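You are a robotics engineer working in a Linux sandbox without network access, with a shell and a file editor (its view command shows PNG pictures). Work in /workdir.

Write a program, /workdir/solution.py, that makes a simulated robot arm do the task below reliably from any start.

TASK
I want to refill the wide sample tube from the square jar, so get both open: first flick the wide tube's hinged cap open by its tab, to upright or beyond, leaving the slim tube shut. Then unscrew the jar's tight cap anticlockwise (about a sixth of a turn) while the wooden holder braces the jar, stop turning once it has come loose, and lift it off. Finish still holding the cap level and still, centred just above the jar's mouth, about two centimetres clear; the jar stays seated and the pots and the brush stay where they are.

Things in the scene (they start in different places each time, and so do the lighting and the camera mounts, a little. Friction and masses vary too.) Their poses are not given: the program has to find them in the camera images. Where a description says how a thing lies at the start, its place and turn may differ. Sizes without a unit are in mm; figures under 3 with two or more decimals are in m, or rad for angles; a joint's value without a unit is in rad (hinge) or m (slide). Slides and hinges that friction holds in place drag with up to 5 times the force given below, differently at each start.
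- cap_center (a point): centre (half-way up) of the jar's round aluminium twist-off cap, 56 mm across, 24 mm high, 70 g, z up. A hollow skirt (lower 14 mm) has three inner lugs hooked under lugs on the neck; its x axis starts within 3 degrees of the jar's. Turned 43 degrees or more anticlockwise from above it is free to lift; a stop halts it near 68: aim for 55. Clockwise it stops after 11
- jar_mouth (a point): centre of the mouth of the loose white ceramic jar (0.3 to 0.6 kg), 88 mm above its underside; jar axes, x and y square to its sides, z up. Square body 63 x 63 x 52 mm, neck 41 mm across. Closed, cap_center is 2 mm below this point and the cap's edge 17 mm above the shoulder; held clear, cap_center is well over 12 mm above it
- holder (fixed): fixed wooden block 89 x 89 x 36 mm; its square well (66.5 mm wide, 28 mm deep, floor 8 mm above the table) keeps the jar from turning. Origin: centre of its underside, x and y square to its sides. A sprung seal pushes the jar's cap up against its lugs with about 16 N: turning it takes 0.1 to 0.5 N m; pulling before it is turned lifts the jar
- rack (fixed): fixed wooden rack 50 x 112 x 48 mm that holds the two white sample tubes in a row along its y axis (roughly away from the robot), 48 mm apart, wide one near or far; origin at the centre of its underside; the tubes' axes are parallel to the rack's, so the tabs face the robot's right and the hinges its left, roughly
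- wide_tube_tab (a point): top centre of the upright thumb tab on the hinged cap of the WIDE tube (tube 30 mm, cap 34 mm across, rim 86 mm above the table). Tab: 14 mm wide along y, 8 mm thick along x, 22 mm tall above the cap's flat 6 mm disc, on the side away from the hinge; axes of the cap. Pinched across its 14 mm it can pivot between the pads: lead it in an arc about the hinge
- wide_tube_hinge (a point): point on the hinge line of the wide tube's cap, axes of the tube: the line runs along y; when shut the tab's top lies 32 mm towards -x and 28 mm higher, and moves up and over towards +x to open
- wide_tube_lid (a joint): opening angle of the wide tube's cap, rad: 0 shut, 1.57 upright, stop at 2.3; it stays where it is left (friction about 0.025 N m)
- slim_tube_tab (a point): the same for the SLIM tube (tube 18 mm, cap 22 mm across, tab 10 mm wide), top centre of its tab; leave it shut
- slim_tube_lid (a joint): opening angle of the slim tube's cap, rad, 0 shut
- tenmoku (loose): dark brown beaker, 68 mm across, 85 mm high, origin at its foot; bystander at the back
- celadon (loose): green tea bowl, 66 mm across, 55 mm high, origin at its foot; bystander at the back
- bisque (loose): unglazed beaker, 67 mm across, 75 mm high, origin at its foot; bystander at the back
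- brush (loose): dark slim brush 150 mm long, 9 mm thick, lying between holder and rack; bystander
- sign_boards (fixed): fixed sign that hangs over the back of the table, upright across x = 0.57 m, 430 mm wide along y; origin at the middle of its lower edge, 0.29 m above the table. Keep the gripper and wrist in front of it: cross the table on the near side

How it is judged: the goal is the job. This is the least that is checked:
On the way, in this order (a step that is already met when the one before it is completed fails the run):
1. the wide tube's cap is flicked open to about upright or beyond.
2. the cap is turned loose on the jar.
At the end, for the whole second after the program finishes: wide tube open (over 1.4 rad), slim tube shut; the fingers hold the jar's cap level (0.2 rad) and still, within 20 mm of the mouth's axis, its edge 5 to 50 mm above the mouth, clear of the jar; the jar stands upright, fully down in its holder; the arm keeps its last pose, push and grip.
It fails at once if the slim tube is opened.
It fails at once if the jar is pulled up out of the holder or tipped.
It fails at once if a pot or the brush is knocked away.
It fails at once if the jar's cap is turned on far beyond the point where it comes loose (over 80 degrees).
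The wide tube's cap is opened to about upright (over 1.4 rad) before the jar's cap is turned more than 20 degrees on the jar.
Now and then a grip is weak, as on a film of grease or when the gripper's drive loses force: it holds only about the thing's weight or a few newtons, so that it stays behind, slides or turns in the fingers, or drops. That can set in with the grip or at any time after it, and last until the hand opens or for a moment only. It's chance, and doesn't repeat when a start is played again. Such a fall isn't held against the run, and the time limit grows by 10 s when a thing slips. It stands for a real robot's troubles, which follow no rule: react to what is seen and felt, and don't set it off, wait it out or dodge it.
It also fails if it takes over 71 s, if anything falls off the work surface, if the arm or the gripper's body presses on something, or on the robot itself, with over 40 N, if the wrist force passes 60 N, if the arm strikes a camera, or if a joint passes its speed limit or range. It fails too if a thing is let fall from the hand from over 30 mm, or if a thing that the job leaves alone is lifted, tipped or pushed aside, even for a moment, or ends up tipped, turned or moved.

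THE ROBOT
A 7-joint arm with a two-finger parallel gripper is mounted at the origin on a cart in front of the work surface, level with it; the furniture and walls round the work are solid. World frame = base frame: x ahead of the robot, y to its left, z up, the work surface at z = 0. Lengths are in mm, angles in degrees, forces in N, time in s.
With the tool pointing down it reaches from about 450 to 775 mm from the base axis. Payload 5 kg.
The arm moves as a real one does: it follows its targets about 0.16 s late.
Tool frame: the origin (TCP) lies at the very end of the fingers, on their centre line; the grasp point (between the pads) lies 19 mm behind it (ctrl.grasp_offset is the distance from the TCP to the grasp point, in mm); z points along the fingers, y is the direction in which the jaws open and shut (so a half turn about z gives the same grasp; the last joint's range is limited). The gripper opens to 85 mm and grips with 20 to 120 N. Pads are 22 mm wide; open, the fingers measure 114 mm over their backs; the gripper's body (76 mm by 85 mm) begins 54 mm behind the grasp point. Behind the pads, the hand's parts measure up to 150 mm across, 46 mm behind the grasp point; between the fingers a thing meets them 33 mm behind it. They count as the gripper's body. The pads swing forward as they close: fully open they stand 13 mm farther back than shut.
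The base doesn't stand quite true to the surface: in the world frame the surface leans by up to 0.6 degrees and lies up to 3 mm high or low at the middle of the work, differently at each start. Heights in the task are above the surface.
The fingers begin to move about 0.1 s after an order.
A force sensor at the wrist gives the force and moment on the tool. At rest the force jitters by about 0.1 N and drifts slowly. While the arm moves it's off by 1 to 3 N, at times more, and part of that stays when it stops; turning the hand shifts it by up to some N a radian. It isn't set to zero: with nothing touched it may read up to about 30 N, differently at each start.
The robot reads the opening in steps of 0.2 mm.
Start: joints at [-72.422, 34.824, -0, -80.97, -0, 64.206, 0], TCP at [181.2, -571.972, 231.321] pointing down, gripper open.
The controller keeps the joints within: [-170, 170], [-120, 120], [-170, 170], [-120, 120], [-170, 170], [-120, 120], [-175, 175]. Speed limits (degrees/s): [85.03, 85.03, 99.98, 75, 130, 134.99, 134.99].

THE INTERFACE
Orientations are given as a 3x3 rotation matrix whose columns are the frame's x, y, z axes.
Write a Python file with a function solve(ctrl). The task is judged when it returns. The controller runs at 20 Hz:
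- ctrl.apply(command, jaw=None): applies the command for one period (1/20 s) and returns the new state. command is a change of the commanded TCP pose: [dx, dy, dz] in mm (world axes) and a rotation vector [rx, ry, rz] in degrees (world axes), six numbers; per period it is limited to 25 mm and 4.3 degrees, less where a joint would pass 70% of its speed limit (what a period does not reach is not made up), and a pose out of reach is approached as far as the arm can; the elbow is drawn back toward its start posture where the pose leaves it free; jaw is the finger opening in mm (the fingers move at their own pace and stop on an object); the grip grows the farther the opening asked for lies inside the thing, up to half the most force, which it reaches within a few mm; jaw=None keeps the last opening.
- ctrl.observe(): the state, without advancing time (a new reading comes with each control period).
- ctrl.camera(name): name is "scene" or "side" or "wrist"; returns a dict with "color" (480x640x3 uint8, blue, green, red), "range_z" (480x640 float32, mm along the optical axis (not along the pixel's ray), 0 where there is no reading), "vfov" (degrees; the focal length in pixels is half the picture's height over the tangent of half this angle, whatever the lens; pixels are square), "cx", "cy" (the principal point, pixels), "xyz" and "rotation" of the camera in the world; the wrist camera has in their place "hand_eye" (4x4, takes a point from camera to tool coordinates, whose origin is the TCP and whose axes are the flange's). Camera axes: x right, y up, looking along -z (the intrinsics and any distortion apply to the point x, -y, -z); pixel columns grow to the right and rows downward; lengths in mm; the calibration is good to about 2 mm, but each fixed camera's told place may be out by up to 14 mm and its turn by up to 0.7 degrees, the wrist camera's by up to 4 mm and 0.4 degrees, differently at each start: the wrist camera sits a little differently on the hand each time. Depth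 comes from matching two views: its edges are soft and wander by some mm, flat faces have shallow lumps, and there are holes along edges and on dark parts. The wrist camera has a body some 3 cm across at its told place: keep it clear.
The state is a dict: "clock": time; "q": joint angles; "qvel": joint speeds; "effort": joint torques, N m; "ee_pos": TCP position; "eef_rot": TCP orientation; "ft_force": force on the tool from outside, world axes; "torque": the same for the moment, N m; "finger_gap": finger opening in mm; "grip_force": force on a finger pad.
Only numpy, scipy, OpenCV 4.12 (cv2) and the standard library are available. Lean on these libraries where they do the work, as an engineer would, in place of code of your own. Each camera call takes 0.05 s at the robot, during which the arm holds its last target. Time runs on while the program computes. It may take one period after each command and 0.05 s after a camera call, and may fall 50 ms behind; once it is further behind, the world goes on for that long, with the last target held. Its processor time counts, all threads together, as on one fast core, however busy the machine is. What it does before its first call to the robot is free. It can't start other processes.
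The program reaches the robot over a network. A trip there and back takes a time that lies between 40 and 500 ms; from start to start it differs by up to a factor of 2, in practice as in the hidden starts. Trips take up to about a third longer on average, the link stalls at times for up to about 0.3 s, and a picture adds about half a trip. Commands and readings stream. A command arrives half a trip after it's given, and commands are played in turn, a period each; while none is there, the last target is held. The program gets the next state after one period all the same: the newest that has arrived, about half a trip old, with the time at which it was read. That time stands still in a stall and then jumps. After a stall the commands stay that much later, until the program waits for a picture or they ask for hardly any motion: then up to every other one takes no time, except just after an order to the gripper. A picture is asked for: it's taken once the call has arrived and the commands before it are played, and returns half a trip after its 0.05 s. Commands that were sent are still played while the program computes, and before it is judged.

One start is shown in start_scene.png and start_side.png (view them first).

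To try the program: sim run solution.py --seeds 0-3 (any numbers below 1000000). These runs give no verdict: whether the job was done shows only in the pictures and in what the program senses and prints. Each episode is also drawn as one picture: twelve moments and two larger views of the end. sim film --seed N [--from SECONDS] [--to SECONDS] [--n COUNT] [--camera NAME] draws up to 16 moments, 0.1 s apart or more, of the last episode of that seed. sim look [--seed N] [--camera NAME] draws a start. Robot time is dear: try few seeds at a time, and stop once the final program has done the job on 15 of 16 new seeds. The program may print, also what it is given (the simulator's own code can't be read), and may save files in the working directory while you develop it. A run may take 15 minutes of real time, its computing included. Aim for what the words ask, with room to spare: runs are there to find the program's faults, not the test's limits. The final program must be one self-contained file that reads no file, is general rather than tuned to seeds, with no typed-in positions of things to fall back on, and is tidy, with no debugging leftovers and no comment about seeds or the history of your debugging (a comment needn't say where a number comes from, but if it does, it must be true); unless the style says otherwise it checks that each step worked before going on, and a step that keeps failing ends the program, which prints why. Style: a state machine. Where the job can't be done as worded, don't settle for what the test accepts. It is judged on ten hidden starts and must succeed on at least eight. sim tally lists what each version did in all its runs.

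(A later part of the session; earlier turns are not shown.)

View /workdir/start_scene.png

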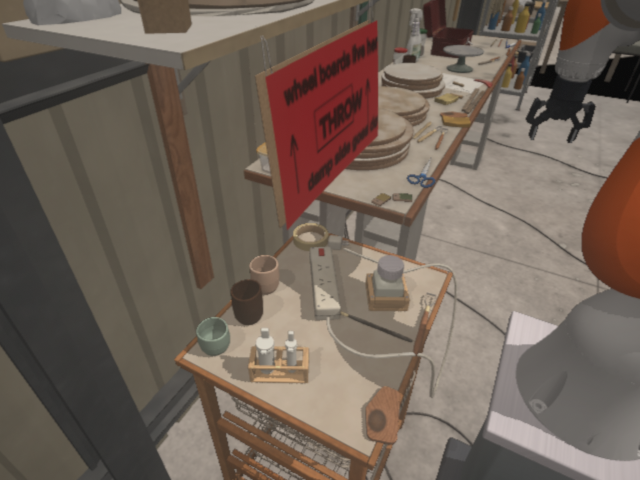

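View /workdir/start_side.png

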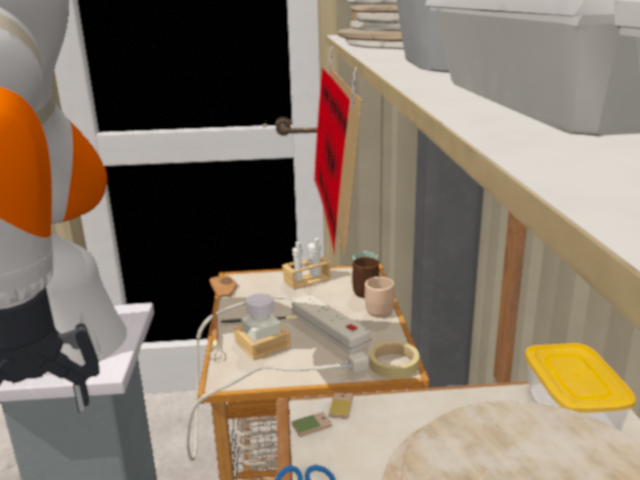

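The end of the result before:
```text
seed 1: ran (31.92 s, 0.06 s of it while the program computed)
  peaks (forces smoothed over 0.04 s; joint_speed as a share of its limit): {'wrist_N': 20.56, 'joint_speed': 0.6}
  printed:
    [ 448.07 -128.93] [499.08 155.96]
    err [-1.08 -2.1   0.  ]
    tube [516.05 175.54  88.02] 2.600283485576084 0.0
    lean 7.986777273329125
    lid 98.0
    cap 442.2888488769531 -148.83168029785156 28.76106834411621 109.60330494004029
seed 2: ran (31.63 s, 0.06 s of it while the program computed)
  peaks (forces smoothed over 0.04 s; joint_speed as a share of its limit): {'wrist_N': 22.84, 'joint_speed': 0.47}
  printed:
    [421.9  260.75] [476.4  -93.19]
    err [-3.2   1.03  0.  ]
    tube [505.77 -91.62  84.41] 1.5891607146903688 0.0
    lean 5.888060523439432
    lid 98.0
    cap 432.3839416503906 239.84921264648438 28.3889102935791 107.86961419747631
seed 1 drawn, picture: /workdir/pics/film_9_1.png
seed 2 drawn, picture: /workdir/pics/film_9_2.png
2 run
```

```bash
cd /workdir; cat > show.py <<'E'
import pickle,sys,numpy as np,cv2
np.set_printoptions(precision=2,suppress=True,linewidth=180)
log,pics=pickle.load(open(sys.argv[1],'rb'));k=int(sys.argv[2]);tags=sys.argv[3].split(',')
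p0=log[0][3]['ee_pos'];F0=None
for i,(tag,cmd,jaw,s) in enumerate(log):
    if tag in tags:
        if F0 is None:F0=s['ft_force'];T0=s['torque']
        if i%k==0:print('%-7s %.2f'%(tag,s['clock']),s['ee_pos'].round(1),'yaw %.1f'%np.degrees(np.arctan2(s['eef_rot'][1,0],s['eef_rot'][0,0])),jaw,'gap %.1f grip %.1f'%(s['finger_gap'],s['grip_force']),(s['ft_force']-F0).round(1),'Tz %.3f'%(s['torque']-T0)[2])
ims=[cv2.putText(c['color'].copy(),str(t),(5,25),0,.8,(0,255,255),2) for t,n,c,s in pics if n=='wrist']
while len(ims)%3:ims.append(ims[0]*0)
cv2.imwrite('t.png',np.vstack([np.hstack(ims[i:i+3]) for i in range(0,len(ims),3)]))
E
python3 show.py d/e421* 4 down,close,swing,release;python3 show.py d/e421* 3 atcap,grip,turn,lift; python3 show.py d/e448* 4 down,close,swing,release | tail -40;python3 show.py d/e448* 3 atcap,grip,turn,lift
```

View /workdir/t.png

```text
down    4.42 [ 504.  -121.5  131.4] yaw -88.4 None gap 32.0 grip 0.0 [-0.4  0.1  0.5] Tz -0.014
down    4.62 [ 504.5 -121.7  127.8] yaw -88.4 None gap 32.0 grip 0.0 [-0.3 -0.1  1.1] Tz 0.005
down    4.83 [ 505.8 -121.7  115.4] yaw -88.4 None gap 32.0 grip 0.0 [-0.   0.6 -0.1] Tz 0.002
down    5.03 [ 506.8 -121.6  104.2] yaw -88.4 None gap 32.0 grip 0.0 [-0.2 -0.  -0.7] Tz 0.001
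down    5.22 [ 507.1 -121.6  101.7] yaw -88.4 None gap 32.0 grip 0.0 [-0.4  0.2  0.1] Tz -0.004
close   5.42 [ 507.2 -121.6  101.5] yaw -88.4 18 gap 32.0 grip 0.0 [-0.3  0.1  0.2] Tz 0.004
close   5.62 [ 507.2 -121.6  101.4] yaw -88.4 18 gap 25.0 grip 0.0 [-0.3  0.   0.2] Tz 0.000
close   5.83 [ 507.2 -121.6  101.4] yaw -88.4 16 gap 18.1 grip 0.0 [-0.2  0.1  0.4] Tz -0.005
close   6.03 [ 507.2 -121.6  101.4] yaw -88.4 16 gap 16.0 grip 0.0 [-0.3  0.1  0.4] Tz 0.003
close   6.22 [ 507.1 -121.6  101.4] yaw -88.4 15 gap 16.0 grip 0.0 [-0.3  0.2  0.4] Tz 0.012
close   6.42 [ 507.1 -121.6  101.4] yaw -88.4 15 gap 15.0 grip 0.3 [-0.8 -0.1  0.4] Tz 0.006
close   6.62 [ 507.1 -121.6  101.4] yaw -88.4 14 gap 15.0 grip 0.4 [-0.6 -0.1  0.6] Tz -0.002
close   6.83 [ 507.1 -121.6  101.4] yaw -88.4 14 gap 14.1 grip 8.7 [-1.2 -0.   1.7] Tz -0.000
close   7.03 [ 507.1 -121.6  101.4] yaw -88.4 13.5 gap 14.1 grip 8.7 [-0.9  0.2  1.3] Tz -0.004
close   7.22 [ 507.1 -121.6  101.4] yaw -88.4 13.5 gap 13.7 grip 14.5 [-1.3 -0.   2. ] Tz 0.005
close   7.42 [ 507.1 -121.6  101.5] yaw -88.4 13 gap 13.7 grip 14.5 [-1.3 -0.   1.9] Tz -0.013
close   7.62 [ 507.1 -121.6  101.5] yaw -88.4 13 gap 13.5 grip 20.9 [-1.5  0.   2.5] Tz -0.006
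close   7.83 [ 507.1 -121.6  101.5] yaw -88.4 12.5 gap 13.5 grip 20.9 [-1.4  0.   2.3] Tz -0.009
close   8.03 [ 507.1 -121.6  101.5] yaw -88.4 12.5 gap 13.1 grip 27.8 [-1.4 -0.2  3.2] Tz -0.008
close   8.22 [ 507.1 -121.6  101.5] yaw -88.4 12 gap 13.1 grip 27.8 [-1.6 -0.2  3. ] Tz -0.012
close   8.43 [ 507.1 -121.6  101.5] yaw -88.4 12 gap 12.7 grip 35.0 [-1.6 -0.2  3.9] Tz -0.006
close   8.62 [ 507.1 -121.7  101.5] yaw -88.4 None gap 12.7 grip 35.0 [-1.6 -0.3  3.8] Tz -0.001
close   8.82 [ 507.1 -121.6  101.5] yaw -88.4 None gap 12.7 grip 35.0 [-1.5 -0.3  3.6] Tz -0.006
swing   9.21 [ 507.1 -121.6  101.5] yaw -88.4 None gap 12.7 grip 35.0 [-1.6 -0.3  3.6] Tz -0.006
swing   9.41 [ 507.  -121.5  101.6] yaw -88.4 None gap 12.7 grip 34.7 [-1.2 -1.3  0.1] Tz -0.031
swing   9.61 [ 507.  -120.8  102.6] yaw -88.4 None gap 12.7 grip 34.6 [-1.  -2.2 -1. ] Tz -0.013
swing   9.81 [ 506.9 -119.5  104.3] yaw -88.4 None gap 12.7 grip 34.4 [-0.8 -3.9 -3.4] Tz 0.023
swing   10.01 [ 506.8 -117.4  106.7] yaw -88.4 None gap 12.7 grip 34.4 [-0.8 -6.3 -5.2] Tz 0.056
swing   10.21 [ 506.8 -114.2  109.5] yaw -88.4 None gap 12.7 grip 34.6 [-0.5 -6.5 -3.2] Tz -0.131
swing   10.41 [ 506.7 -110.1  112.4] yaw -88.4 None gap 12.7 grip 34.8 [-0.8 -7.9 -1.5] Tz -0.176
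swing   10.61 [ 506.7 -105.2  115. ] yaw -88.5 None gap 12.7 grip 35.3 [-1.2 -9.2  2.4] Tz -0.247
swing   10.81 [506.6 -99.5 117. ] yaw -88.5 None gap 12.7 grip 35.8 [-1.7 -9.4  6.6] Tz -0.274
swing   11.01 [506.6 -93.3 118.2] yaw -88.5 None gap 12.7 grip 36.6 [-2.6 -9.8 13.2] Tz -0.287
swing   11.21 [506.6 -86.8 118.2] yaw -88.5 None gap 12.7 grip 37.2 [-3.  -8.  18.2] Tz -0.255
swing   11.41 [506.5 -80.5 117.3] yaw -88.4 None gap 12.7 grip 37.1 [-2.6 -4.4 20.8] Tz -0.205
swing   11.61 [506.5 -74.8 115.5] yaw -88.4 None gap 12.7 grip 37.0 [-2.3 -0.8 22. ] Tz -0.099
swing   11.81 [506.4 -69.8 113.2] yaw -88.4 None gap 12.7 grip 37.0 [-1.   1.9 23.2] Tz 0.004
swing   12.01 [506.4 -65.8 110.7] yaw -88.4 None gap 12.7 grip 36.9 [ 0.1  4.6 22.8] Tz 0.088
swing   12.21 [506.4 -62.8 108.3] yaw -88.4 None gap 12.7 grip 37.0 [ 1.2  6.1 21.1] Tz 0.142
swing   12.41 [506.4 -60.8 106.4] yaw -88.4 None gap 12.7 grip 37.2 [ 1.4  8.  21. ] Tz 0.198
swing   12.61 [506.4 -59.6 105.2] yaw -88.4 None gap 12.7 grip 37.4 [ 1.9  8.4 21.1] Tz 0.240
swing   12.81 [506.4 -59.2 104.7] yaw -88.4 None gap 12.7 grip 37.5 [ 2.   8.8 21.1] Tz 0.240
swing   13.01 [506.4 -59.1 104.7] yaw -88.4 None gap 12.7 grip 37.5 [ 2.1  8.9 21.1] Tz 0.251
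release 13.39 [506.4 -59.1 104.7] yaw -88.4 32 gap 12.7 grip 37.5 [ 2.   8.9 21.4] Tz 0.255
release 13.59 [505.4 -59.6 104. ] yaw -88.4 32 gap 31.8 grip 0.0 [-0.6 -0.1  0.2] Tz 0.005
release 13.79 [505.4 -59.6 104. ] yaw -88.4 32 gap 32.0 grip 0.0 [-0.3 -0.1  0.1] Tz -0.007
release 13.99 [505.4 -59.6 104. ] yaw -88.4 None gap 32.0 grip 0.0 [-0.2  0.2  0.2] Tz -0.004
release 14.19 [504.9 -59.6 108.1] yaw -88.4 None gap 32.0 grip 0.0 [-0.3  0.1 -0.1] Tz 0.011
release 14.39 [503.5 -59.7 122.6] yaw -88.4 None gap 32.0 grip 0.0 [-0.1 -0.3 -0.2] Tz 0.005
release 14.59 [502.3 -59.7 135.6] yaw -88.4 None gap 32.0 grip 0.0 [-0.5  0.7  1. ] Tz 0.003
release 14.79 [501.7 -63.9 141.2] yaw -88.4 None gap 32.0 grip 0.0 [-0.8  0.8  0. ] Tz 0.009
release 14.99 [501.  -79.6 151.2] yaw -88.4 None gap 32.0 grip 0.0 [-0.9 -0.1  0.2] Tz 0.001
release 15.19 [500.4 -95.9 161.4] yaw -88.4 None gap 32.0 grip 0.0 [-0.2  0.   0.3] Tz -0.012
release 15.39 [ 500.  -101.1  164.7] yaw -88.4 None gap 32.0 grip 0.0 [-0.3  0.   0.4] Tz -0.001
release 15.59 [ 500.  -101.6  165. ] yaw -88.4 None gap 32.0 grip 0.0 [-0.3  0.3  0.4] Tz -0.013
atcap   20.33 [432.4 239.9  99.7] yaw -29.0 None gap 85.1 grip 0.0 [0. 0. 0.] Tz 0.000
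atcap   20.48 [432.4 239.9  89.5] yaw -29.0 None gap 85.1 grip 0.0 [-0.2  1.  -0.4] Tz 0.000
atcap   20.63 [432.3 239.8  83.5] yaw -29.0 None gap 85.1 grip 0.0 [-0.4  0.9 -0.4] Tz -0.008
atcap   20.78 [432.3 239.8  82.1] yaw -29.0 None gap 85.1 grip 0.0 [-0.3  0.5 -0.3] Tz -0.001
grip    21.29 [432.4 239.8  81.9] yaw -29.0 60 gap 85.1 grip 0.0 [-0.2  0.5 -0.2] Tz -0.013
grip    21.44 [432.4 239.8  81.9] yaw -29.0 60 gap 70.5 grip 0.0 [-0.3  0.4 -0.3] Tz -0.002
grip    21.59 [432.4 239.8  81.9] yaw -29.0 60 gap 59.9 grip 0.0 [-0.4  0.4  0. ] Tz -0.011
grip    21.74 [432.4 239.8  81.9] yaw -29.0 45 gap 59.9 grip 0.0 [-0.3  0.4 -0.2] Tz -0.009
grip    21.89 [432.5 239.9  82. ] yaw -29.0 45 gap 54.5 grip 60.7 [-2.8 -0.8 15. ] Tz 0.008
grip    22.04 [432.5 239.9  82.2] yaw -29.0 45 gap 54.5 grip 60.7 [-3.1 -0.8 14.1] Tz 0.005
grip    22.19 [432.5 239.9  82.1] yaw -29.0 45 gap 54.5 grip 60.7 [-3.2 -0.9 14.3] Tz 0.008
grip    22.34 [432.5 239.9  82.1] yaw -29.0 45 gap 54.5 grip 60.7 [-2.9 -1.  14.4] Tz 0.009
grip    22.49 [432.5 239.9  82.2] yaw -29.0 None gap 54.5 grip 60.7 [-3.1 -1.  14.5] Tz 0.006
grip    22.64 [432.5 239.9  82.1] yaw -29.0 None gap 54.5 grip 60.7 [-3.1 -0.9 14.5] Tz 0.011
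grip    22.79 [432.5 239.9  82.2] yaw -29.0 None gap 54.5 grip 60.7 [-3.2 -1.2 14.4] Tz 0.004
turn    23.13 [432.5 239.9  82.1] yaw -29.0 None gap 54.5 grip 60.7 [-3.2 -1.  14.3] Tz 0.011
turn    23.28 [432.5 239.9  82.2] yaw -29.0 None gap 54.5 grip 60.7 [-3.3 -1.1 14.5] Tz 0.007
turn    23.43 [432.5 239.9  82.1] yaw -28.8 None gap 54.5 grip 60.7 [-2.7 -1.  14.1] Tz -0.090
turn    23.58 [432.6 239.9  82.2] yaw -28.1 None gap 54.5 grip 60.7 [-1.4 -0.7 14.4] Tz -0.118
turn    23.73 [432.7 240.   82.2] yaw -27.0 None gap 54.5 grip 60.7 [-0.5  0.2 14.3] Tz -0.127
turn    23.88 [432.7 240.   82.2] yaw -25.3 None gap 54.5 grip 60.7 [-0.4  0.4 14.2] Tz -0.166
turn    24.03 [432.7 240.1  82.2] yaw -23.2 None gap 54.5 grip 60.7 [-0.5  0.5 13.9] Tz -0.166
turn    24.18 [432.8 240.1  82.2] yaw -20.7 None gap 54.5 grip 60.7 [ 0.1  1.  14.2] Tz -0.166
turn    24.33 [432.8 240.1  82.2] yaw -17.8 None gap 54.5 grip 60.7 [-0.4  0.7 14.3] Tz -0.179
turn    24.48 [432.8 240.1  82.2] yaw -14.8 None gap 54.5 grip 60.7 [-0.2  0.9 14.6] Tz -0.163
turn    24.63 [432.8 240.1  82.2] yaw -11.5 None gap 54.5 grip 60.7 [-0.1  0.8 13.9] Tz -0.171
turn    24.78 [432.8 240.1  82.2] yaw -7.9 None gap 54.5 grip 60.7 [ 0.   1.1 14. ] Tz -0.183
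turn    24.93 [432.8 240.1  82.2] yaw -4.1 None gap 54.5 grip 60.7 [-0.3  1.3 13.9] Tz -0.180
turn    25.08 [432.8 240.1  82.2] yaw -0.2 None gap 54.5 grip 60.7 [-0.2  0.8 13.8] Tz -0.177
turn    25.23 [432.8 240.1  82.2] yaw 3.7 None gap 54.5 grip 60.7 [ 0.2  0.9 14.2] Tz -0.182
turn    25.38 [432.8 240.1  82.2] yaw 7.5 None gap 54.5 grip 60.7 [-0.5  0.7 14.1] Tz -0.203
turn    25.53 [432.8 240.1  82.2] yaw 11.2 None gap 54.5 grip 60.7 [-0.4  0.8 14.4] Tz -0.206
turn    25.68 [432.8 240.1  82.2] yaw 14.7 None gap 54.5 grip 60.7 [-0.2  1.  14.5] Tz -0.199
turn    25.83 [432.8 240.1  82.3] yaw 17.9 None gap 54.5 grip 60.7 [-0.3  0.9 14.3] Tz -0.192
turn    25.98 [432.8 240.1  82.3] yaw 20.8 None gap 54.5 grip 60.7 [-0.2  0.9 14.1] Tz -0.200
turn    26.13 [432.8 240.1  82.3] yaw 23.3 None gap 54.5 grip 60.7 [-0.3  1.6 14.1] Tz -0.189
turn    26.28 [432.8 240.1  82.3] yaw 25.4 None gap 54.5 grip 60.7 [-0.4  1.6 13.8] Tz -0.211
turn    26.43 [432.8 240.2  82.3] yaw 27.0 None gap 54.5 grip 60.7 [-0.2  2.  14.2] Tz -0.202
turn    26.58 [432.8 240.1  82.3] yaw 28.1 None gap 54.5 grip 60.7 [ 0.2  1.2 14. ] Tz -0.205
turn    26.73 [432.8 240.1  82.3] yaw 28.8 None gap 54.5 grip 60.7 [ 0.2  1.3 14.1] Tz -0.218
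turn    26.88 [432.8 240.1  82.3] yaw 29.0 None gap 54.5 grip 60.7 [-0.3  0.9 14.3] Tz -0.234
turn    27.03 [432.8 240.1  82.2] yaw 29.0 None gap 54.5 grip 60.7 [-0.5  1.  14.2] Tz -0.178
lift    27.38 [432.8 240.1  82.2] yaw 29.0 None gap 54.5 grip 60.7 [-0.3  0.9 14. ] Tz -0.190
lift    27.53 [432.7 240.1  82.4] yaw 29.0 None gap 54.5 grip 60.7 [-0.5  0.6 12.9] Tz -0.204
lift    27.68 [432.7 240.   83.7] yaw 29.0 None gap 54.5 grip 62.9 [0.9 1.5 0.8] Tz -0.045
lift    27.83 [432.4 239.9  85.2] yaw 29.0 None gap 54.5 grip 63.2 [-0.   1.6 -0.9] Tz -0.034
lift    27.98 [432.4 239.9  85.8] yaw 29.0 None gap 54.5 grip 63.2 [ 0.3  1.8 -1.2] Tz -0.036
lift    28.13 [432.5 239.9  85.9] yaw 29.0 None gap 54.5 grip 63.2 [ 0.2  1.8 -1.1] Tz -0.037
lift    28.47 [432.4 239.9  85.9] yaw 29.0 None gap 54.5 grip 63.2 [ 0.2  1.6 -1.3] Tz -0.032
lift    28.62 [432.4 239.9  85.9] yaw 29.0 None gap 54.5 grip 63.2 [ 0.4  1.7 -1.3] Tz -0.041
lift    28.76 [432.4 239.9  86.9] yaw 29.0 None gap 54.5 grip 63.2 [ 0.2  1.9 -1.4] Tz -0.044
lift    28.92 [432.4 239.9  89.9] yaw 29.0 None gap 54.5 grip 63.2 [-0.1  1.7 -1.3] Tz -0.040
lift    29.07 [432.4 239.8  94.5] yaw 29.0 None gap 54.5 grip 63.2 [-0.1  0.2 -1.1] Tz -0.042
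lift    29.22 [432.4 239.8 100. ] yaw 29.0 None gap 54.5 grip 63.2 [-0.4  0.2 -0.6] Tz -0.050
lift    29.37 [432.4 239.8 105.6] yaw 29.0 None gap 54.5 grip 63.2 [-0.   0.3 -0.6] Tz -0.034
lift    29.52 [432.4 239.8 110.6] yaw 29.0 None gap 54.5 grip 63.2 [-0.3  0.8 -0.8] Tz -0.028
lift    29.67 [432.4 239.9 114. ] yaw 29.0 None gap 54.5 grip 63.2 [-0.6  0.5 -0.7] Tz -0.049
lift    29.82 [432.4 239.8 115.5] yaw 29.0 None gap 54.5 grip 63.2 [-0.6  0.7 -0.7] Tz -0.042
lift    29.97 [432.4 239.8 115.8] yaw 29.0 None gap 54.5 grip 63.2 [-0.7  0.5 -0.7] Tz -0.048
close   8.42 [517.6 145.5 104.9] yaw -87.4 13.5 gap 13.9 grip 16.3 [-6.6 -0.3  4.1] Tz -0.020
close   8.62 [517.6 145.5 104.9] yaw -87.4 13 gap 13.9 grip 16.3 [-6.7 -0.3  4.1] Tz -0.022
close   8.81 [517.6 145.5 105. ] yaw -87.4 13 gap 13.5 grip 22.2 [-6.8 -0.1  4.6] Tz -0.023
close   9.02 [517.6 145.5 104.9] yaw -87.4 12.5 gap 13.5 grip 22.2 [-6.8 -0.3  4.6] Tz -0.022
close   9.22 [517.6 145.5 105. ] yaw -87.4 12.5 gap 13.1 grip 28.6 [-7.  -0.5  5.3] Tz -0.032
close   9.42 [517.6 145.5 105. ] yaw -87.4 12 gap 13.1 grip 28.6 [-7.  -0.5  5.3] Tz -0.037
close   9.62 [517.6 145.5 105. ] yaw -87.4 12 gap 12.7 grip 35.2 [-7.3 -0.5  6. ] Tz -0.032
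close   9.82 [517.6 145.5 104.9] yaw -87.4 None gap 12.7 grip 35.2 [-7.3 -0.6  5.8] Tz -0.030
close   10.02 [517.6 145.5 105. ] yaw -87.4 None gap 12.7 grip 35.2 [-7.3 -0.5  5.8] Tz -0.029
swing   10.40 [517.6 145.5 105. ] yaw -87.4 None gap 12.7 grip 35.1 [-7.  -0.6  5.2] Tz -0.030
swing   10.60 [517.5 145.7 105.3] yaw -87.4 None gap 12.7 grip 34.4 [-5.2 -2.3 -0.9] Tz -0.075
swing   10.80 [517.4 146.6 106.5] yaw -87.4 None gap 12.7 grip 34.3 [-5.3 -2.7 -2.2] Tz -0.042
swing   11.00 [517.3 148.2 108.4] yaw -87.4 None gap 12.7 grip 34.2 [-4.4 -4.4 -4.2] Tz -0.016
swing   11.19 [517.2 150.5 110.8] yaw -87.4 None gap 12.7 grip 34.1 [-3.8 -5.7 -6.1] Tz 0.016
swing   11.39 [517.1 153.9 113.7] yaw -87.4 None gap 12.7 grip 34.1 [-2.9 -6.8 -4.8] Tz -0.136
swing   11.59 [517.  158.3 116.6] yaw -87.4 None gap 12.7 grip 34.2 [-3.7 -7.9 -1.6] Tz -0.227
swing   11.79 [516.9 163.5 119. ] yaw -87.4 None gap 12.7 grip 34.4 [-3.7 -9.8  2. ] Tz -0.287
swing   12.00 [516.7 169.6 120.8] yaw -87.4 None gap 12.7 grip 34.9 [ -4.2 -10.5   7.2] Tz -0.335
swing   12.19 [516.6 175.6 121.6] yaw -87.4 None gap 12.7 grip 35.4 [-5.6 -9.1 12.7] Tz -0.339
swing   12.39 [516.4 182.1 121.5] yaw -87.4 None gap 12.7 grip 35.8 [-5.7 -7.6 16.2] Tz -0.283
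swing   12.60 [516.3 188.6 120.3] yaw -87.4 None gap 12.7 grip 36.0 [-6.  -4.  19.7] Tz -0.185
swing   12.79 [516.1 193.9 118.4] yaw -87.4 None gap 12.7 grip 35.7 [-5.5 -1.6 19.5] Tz -0.094
swing   12.99 [516.  198.7 116. ] yaw -87.4 None gap 12.7 grip 35.7 [-4.6  0.7 20. ] Tz 0.009
swing   13.19 [515.9 202.4 113.6] yaw -87.4 None gap 12.7 grip 35.8 [-4.9  2.8 19. ] Tz 0.060
swing   13.40 [515.8 205.3 111.2] yaw -87.4 None gap 12.7 grip 36.0 [-4.3  4.2 18.3] Tz 0.150
swing   13.60 [515.8 207.1 109.5] yaw -87.4 None gap 12.7 grip 36.2 [-4.2  5.6 19.5] Tz 0.202
swing   13.80 [515.7 208.  108.5] yaw -87.4 None gap 12.7 grip 36.3 [-3.9  6.3 19. ] Tz 0.229
swing   13.99 [515.7 208.2 108.3] yaw -87.4 None gap 12.7 grip 36.3 [-3.7  6.6 18.8] Tz 0.236
swing   14.19 [515.7 208.3 108.3] yaw -87.4 None gap 12.7 grip 36.3 [-4.   6.6 19. ] Tz 0.235
release 14.57 [515.7 208.3 108.2] yaw -87.4 32 gap 14.1 grip 11.0 [-2.2  4.9  6.6] Tz 0.163
release 14.78 [515.4 207.6 107.7] yaw -87.4 32 gap 32.0 grip 0.0 [0.  0.1 0.4] Tz 0.007
release 14.98 [515.4 207.5 107.7] yaw -87.4 32 gap 32.0 grip 0.0 [0.1 0.4 0.2] Tz 0.000
release 15.18 [515.3 207.5 107.9] yaw -87.4 None gap 32.0 grip 0.0 [ 0.1  0.2 -0.4] Tz -0.003
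release 15.38 [514.2 207.5 115.7] yaw -87.4 None gap 32.0 grip 0.0 [ 0.6 -0.4 -0.1] Tz 0.016
release 15.58 [512.1 207.4 131.4] yaw -87.4 None gap 32.0 grip 0.0 [-0.4 -0.2  0.1] Tz -0.016
release 15.78 [510.7 207.1 141. ] yaw -87.4 None gap 32.0 grip 0.0 [-0.2  0.7 -0.1] Tz -0.003
release 15.97 [508.6 200.1 146.1] yaw -87.4 None gap 32.0 grip 0.0 [0.1 0.5 0. ] Tz 0.014
release 16.18 [504.4 182.9 155.5] yaw -87.4 None gap 32.0 grip 0.0 [-0.7  0.7  0.5] Tz -0.007
release 16.38 [501.  168.9 163.2] yaw -87.4 None gap 32.0 grip 0.0 [ 0.  -0.6  1. ] Tz 0.005
release 16.58 [500.1 165.8 164.9] yaw -87.4 None gap 32.0 grip 0.0 [-0.   0.2  0.1] Tz -0.005
atcap   20.93 [ 442.3 -148.8   87.9] yaw -29.0 None gap 85.1 grip 0.0 [ 0.6  0.3 -0.1] Tz -0.000
atcap   21.08 [ 442.2 -148.8   84.3] yaw -29.0 None gap 85.1 grip 0.0 [0.4 0.5 0.2] Tz -0.005
atcap   21.23 [ 442.3 -148.8   83.7] yaw -29.0 None gap 85.1 grip 0.0 [0.5 0.7 0.4] Tz -0.003
grip    21.57 [ 442.3 -148.8   83.6] yaw -29.0 60 gap 85.1 grip 0.0 [0.4 0.5 0.5] Tz -0.004
grip    21.71 [ 442.3 -148.8   83.6] yaw -29.0 60 gap 83.6 grip 0.0 [0.6 0.6 0.4] Tz -0.000
grip    21.86 [ 442.3 -148.8   83.6] yaw -29.0 60 gap 63.4 grip 0.0 [0.5 0.8 0.6] Tz -0.003
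grip    22.02 [ 442.3 -148.8   83.6] yaw -29.0 60 gap 59.9 grip 0.0 [0.5 0.7 0.5] Tz -0.001
grip    22.17 [ 442.3 -148.8   83.6] yaw -29.0 45 gap 59.9 grip 0.0 [0.7 0.6 0.7] Tz 0.016
grip    22.32 [ 442.4 -148.9   83.8] yaw -29.0 45 gap 54.5 grip 60.9 [-1.9  1.3 15.4] Tz -0.004
grip    22.47 [ 442.4 -148.9   83.9] yaw -29.0 45 gap 54.5 grip 60.8 [-2.2  1.6 15.3] Tz -0.007
grip    22.62 [ 442.4 -148.9   83.9] yaw -29.0 45 gap 54.5 grip 60.8 [-2.   1.6 15.3] Tz -0.001
grip    22.76 [ 442.4 -148.9   83.9] yaw -29.0 45 gap 54.5 grip 60.9 [-2.   1.3 15.2] Tz -0.004
grip    22.92 [ 442.4 -148.9   83.9] yaw -29.0 None gap 54.5 grip 60.8 [-2.1  1.5 15.2] Tz 0.007
grip    23.07 [ 442.4 -148.9   83.9] yaw -29.0 None gap 54.5 grip 60.9 [-2.   1.7 15.1] Tz -0.006
grip    23.21 [ 442.4 -148.9   83.9] yaw -29.0 None gap 54.5 grip 60.9 [-2.1  1.6 15.1] Tz -0.003
turn    23.55 [ 442.4 -148.9   83.9] yaw -29.0 None gap 54.5 grip 60.9 [-2.   1.5 15.4] Tz -0.008
turn    23.70 [ 442.4 -148.9   83.9] yaw -28.9 None gap 54.5 grip 60.8 [-2.1  1.6 15.1] Tz -0.032
turn    23.85 [ 442.5 -148.9   83.9] yaw -28.6 None gap 54.5 grip 60.8 [-1.3  1.  15.2] Tz -0.104
turn    24.00 [ 442.5 -148.9   83.9] yaw -27.7 None gap 54.5 grip 60.8 [-0.6  1.8 15. ] Tz -0.173
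turn    24.15 [ 442.6 -148.9   83.9] yaw -26.3 None gap 54.5 grip 60.8 [-0.5  1.3 15.1] Tz -0.169
turn    24.30 [ 442.6 -148.9   83.9] yaw -24.5 None gap 54.5 grip 60.8 [ 0.5  1.1 15.3] Tz -0.152
turn    24.44 [ 442.7 -148.9   83.9] yaw -22.3 None gap 54.5 grip 60.8 [ 0.6  1.2 14.8] Tz -0.175
turn    24.60 [ 442.7 -148.9   83.9] yaw -19.5 None gap 54.5 grip 60.8 [ 0.5  1.2 14.8] Tz -0.163
turn    24.74 [ 442.7 -148.9   83.9] yaw -16.6 None gap 54.5 grip 60.8 [ 1.3  1.5 14.6] Tz -0.171
turn    24.89 [ 442.7 -148.9   83.9] yaw -13.3 None gap 54.5 grip 60.8 [ 0.9  1.2 14.8] Tz -0.177
turn    25.04 [ 442.7 -149.    83.9] yaw -9.7 None gap 54.5 grip 60.8 [ 0.9  1.3 15.1] Tz -0.188
turn    25.19 [ 442.7 -148.9   83.9] yaw -6.0 None gap 54.5 grip 60.8 [ 1.3  1.1 15.1] Tz -0.178
turn    25.34 [ 442.7 -148.9   83.9] yaw -2.3 None gap 54.5 grip 60.8 [ 0.8  1.4 14.9] Tz -0.173
turn    25.50 [ 442.7 -148.9   83.9] yaw 1.8 None gap 54.5 grip 60.8 [ 0.8  1.2 14.6] Tz -0.190
turn    25.64 [ 442.7 -148.9   83.9] yaw 5.4 None gap 54.5 grip 60.8 [ 0.9  1.2 15.1] Tz -0.177
turn    25.80 [ 442.7 -148.9   83.9] yaw 9.4 None gap 54.5 grip 60.8 [ 0.5  1.5 14.9] Tz -0.179
turn    25.94 [ 442.7 -148.9   83.9] yaw 12.8 None gap 54.5 grip 60.8 [ 0.9  1.5 15.4] Tz -0.177
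turn    26.10 [ 442.7 -148.9   83.9] yaw 16.3 None gap 54.5 grip 60.8 [ 1.2  1.7 15.2] Tz -0.181
turn    26.25 [ 442.7 -148.9   83.9] yaw 19.4 None gap 54.5 grip 60.8 [ 1.4  1.5 14.9] Tz -0.179
turn    26.39 [ 442.7 -148.9   83.9] yaw 21.9 None gap 54.5 grip 60.8 [ 0.7  1.7 15. ] Tz -0.178
turn    26.55 [ 442.7 -148.9   83.9] yaw 24.4 None gap 54.5 grip 60.8 [ 0.7  1.7 15.1] Tz -0.175
turn    26.69 [ 442.7 -148.9   83.9] yaw 26.1 None gap 54.5 grip 60.8 [ 0.5  2.  15.6] Tz -0.164
turn    26.84 [ 442.7 -148.8   83.9] yaw 27.6 None gap 54.5 grip 60.8 [ 0.8  2.7 15.3] Tz -0.187
turn    26.99 [ 442.7 -148.9   83.9] yaw 28.5 None gap 54.5 grip 60.8 [ 1.2  2.5 15.2] Tz -0.163
turn    27.14 [ 442.7 -148.9   83.9] yaw 28.9 None gap 54.5 grip 60.8 [ 1.   2.3 15.1] Tz -0.182
turn    27.29 [ 442.7 -148.9   83.9] yaw 29.0 None gap 54.5 grip 60.8 [ 1.1  2.2 15.1] Tz -0.161
turn    27.44 [ 442.7 -148.9   83.9] yaw 29.0 None gap 54.5 grip 60.8 [ 0.9  2.3 15.2] Tz -0.170
lift    27.78 [ 442.7 -148.9   83.9] yaw 29.0 None gap 54.5 grip 60.8 [ 0.8  2.2 14.9] Tz -0.153
lift    27.93 [ 442.7 -148.9   84.6] yaw 29.0 None gap 54.5 grip 60.7 [ 1.2  2.1 12.5] Tz -0.157
lift    28.08 [ 442.4 -148.8   86.1] yaw 29.0 None gap 54.3 grip 63.1 [ 0.7  1.7 -0.3] Tz -0.030
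lift    28.23 [ 442.3 -148.8   87.3] yaw 29.0 None gap 54.3 grip 63.1 [ 0.9  1.7 -0.3] Tz -0.036
lift    28.38 [ 442.3 -148.8   87.5] yaw 29.0 None gap 54.3 grip 63.1 [ 0.9  1.6 -0.5] Tz -0.033
lift    28.53 [ 442.3 -148.8   87.6] yaw 29.0 None gap 54.3 grip 63.1 [ 0.9  1.6 -0.4] Tz -0.041
lift    28.86 [ 442.3 -148.8   87.6] yaw 29.0 None gap 54.3 grip 63.1 [ 0.9  1.6 -0.3] Tz -0.030
lift    29.01 [ 442.3 -148.8   88.1] yaw 29.0 None gap 54.3 grip 63.1 [ 0.9  1.9 -0.4] Tz -0.043
lift    29.15 [ 442.3 -148.8   90.1] yaw 29.0 None gap 54.3 grip 63.1 [ 0.9  1.8 -0.7] Tz -0.032
lift    29.31 [ 442.3 -148.8   94.3] yaw 29.0 None gap 54.3 grip 63.1 [ 0.2  1.2 -0.3] Tz -0.034
lift    29.45 [ 442.3 -148.9   99.2] yaw 29.0 None gap 54.3 grip 63.2 [ 0.4  1.4 -0.4] Tz -0.024
lift    29.60 [ 442.3 -148.9  104.9] yaw 29.0 None gap 54.3 grip 63.2 [ 0.8  1.3 -0.2] Tz -0.030
lift    29.75 [ 442.3 -148.9  110.3] yaw 29.0 None gap 54.3 grip 63.2 [0.3 1.3 0. ] Tz -0.045
lift    29.91 [ 442.3 -148.9  114.6] yaw 29.0 None gap 54.3 grip 63.2 [ 0.4  1.1 -0.1] Tz -0.029
lift    30.05 [ 442.3 -148.8  116.8] yaw 29.0 None gap 54.3 grip 63.2 [0.1 1.2 0.2] Tz -0.029
lift    30.20 [ 442.3 -148.8  117.5] yaw 29.0 None gap 54.3 grip 63.2 [ 0.1  1.3 -0.4] Tz -0.043
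lift    30.36 [ 442.3 -148.8  117.6] yaw 29.0 None gap 54.3 grip 63.2 [ 0.2  1.4 -0.3] Tz -0.044
```

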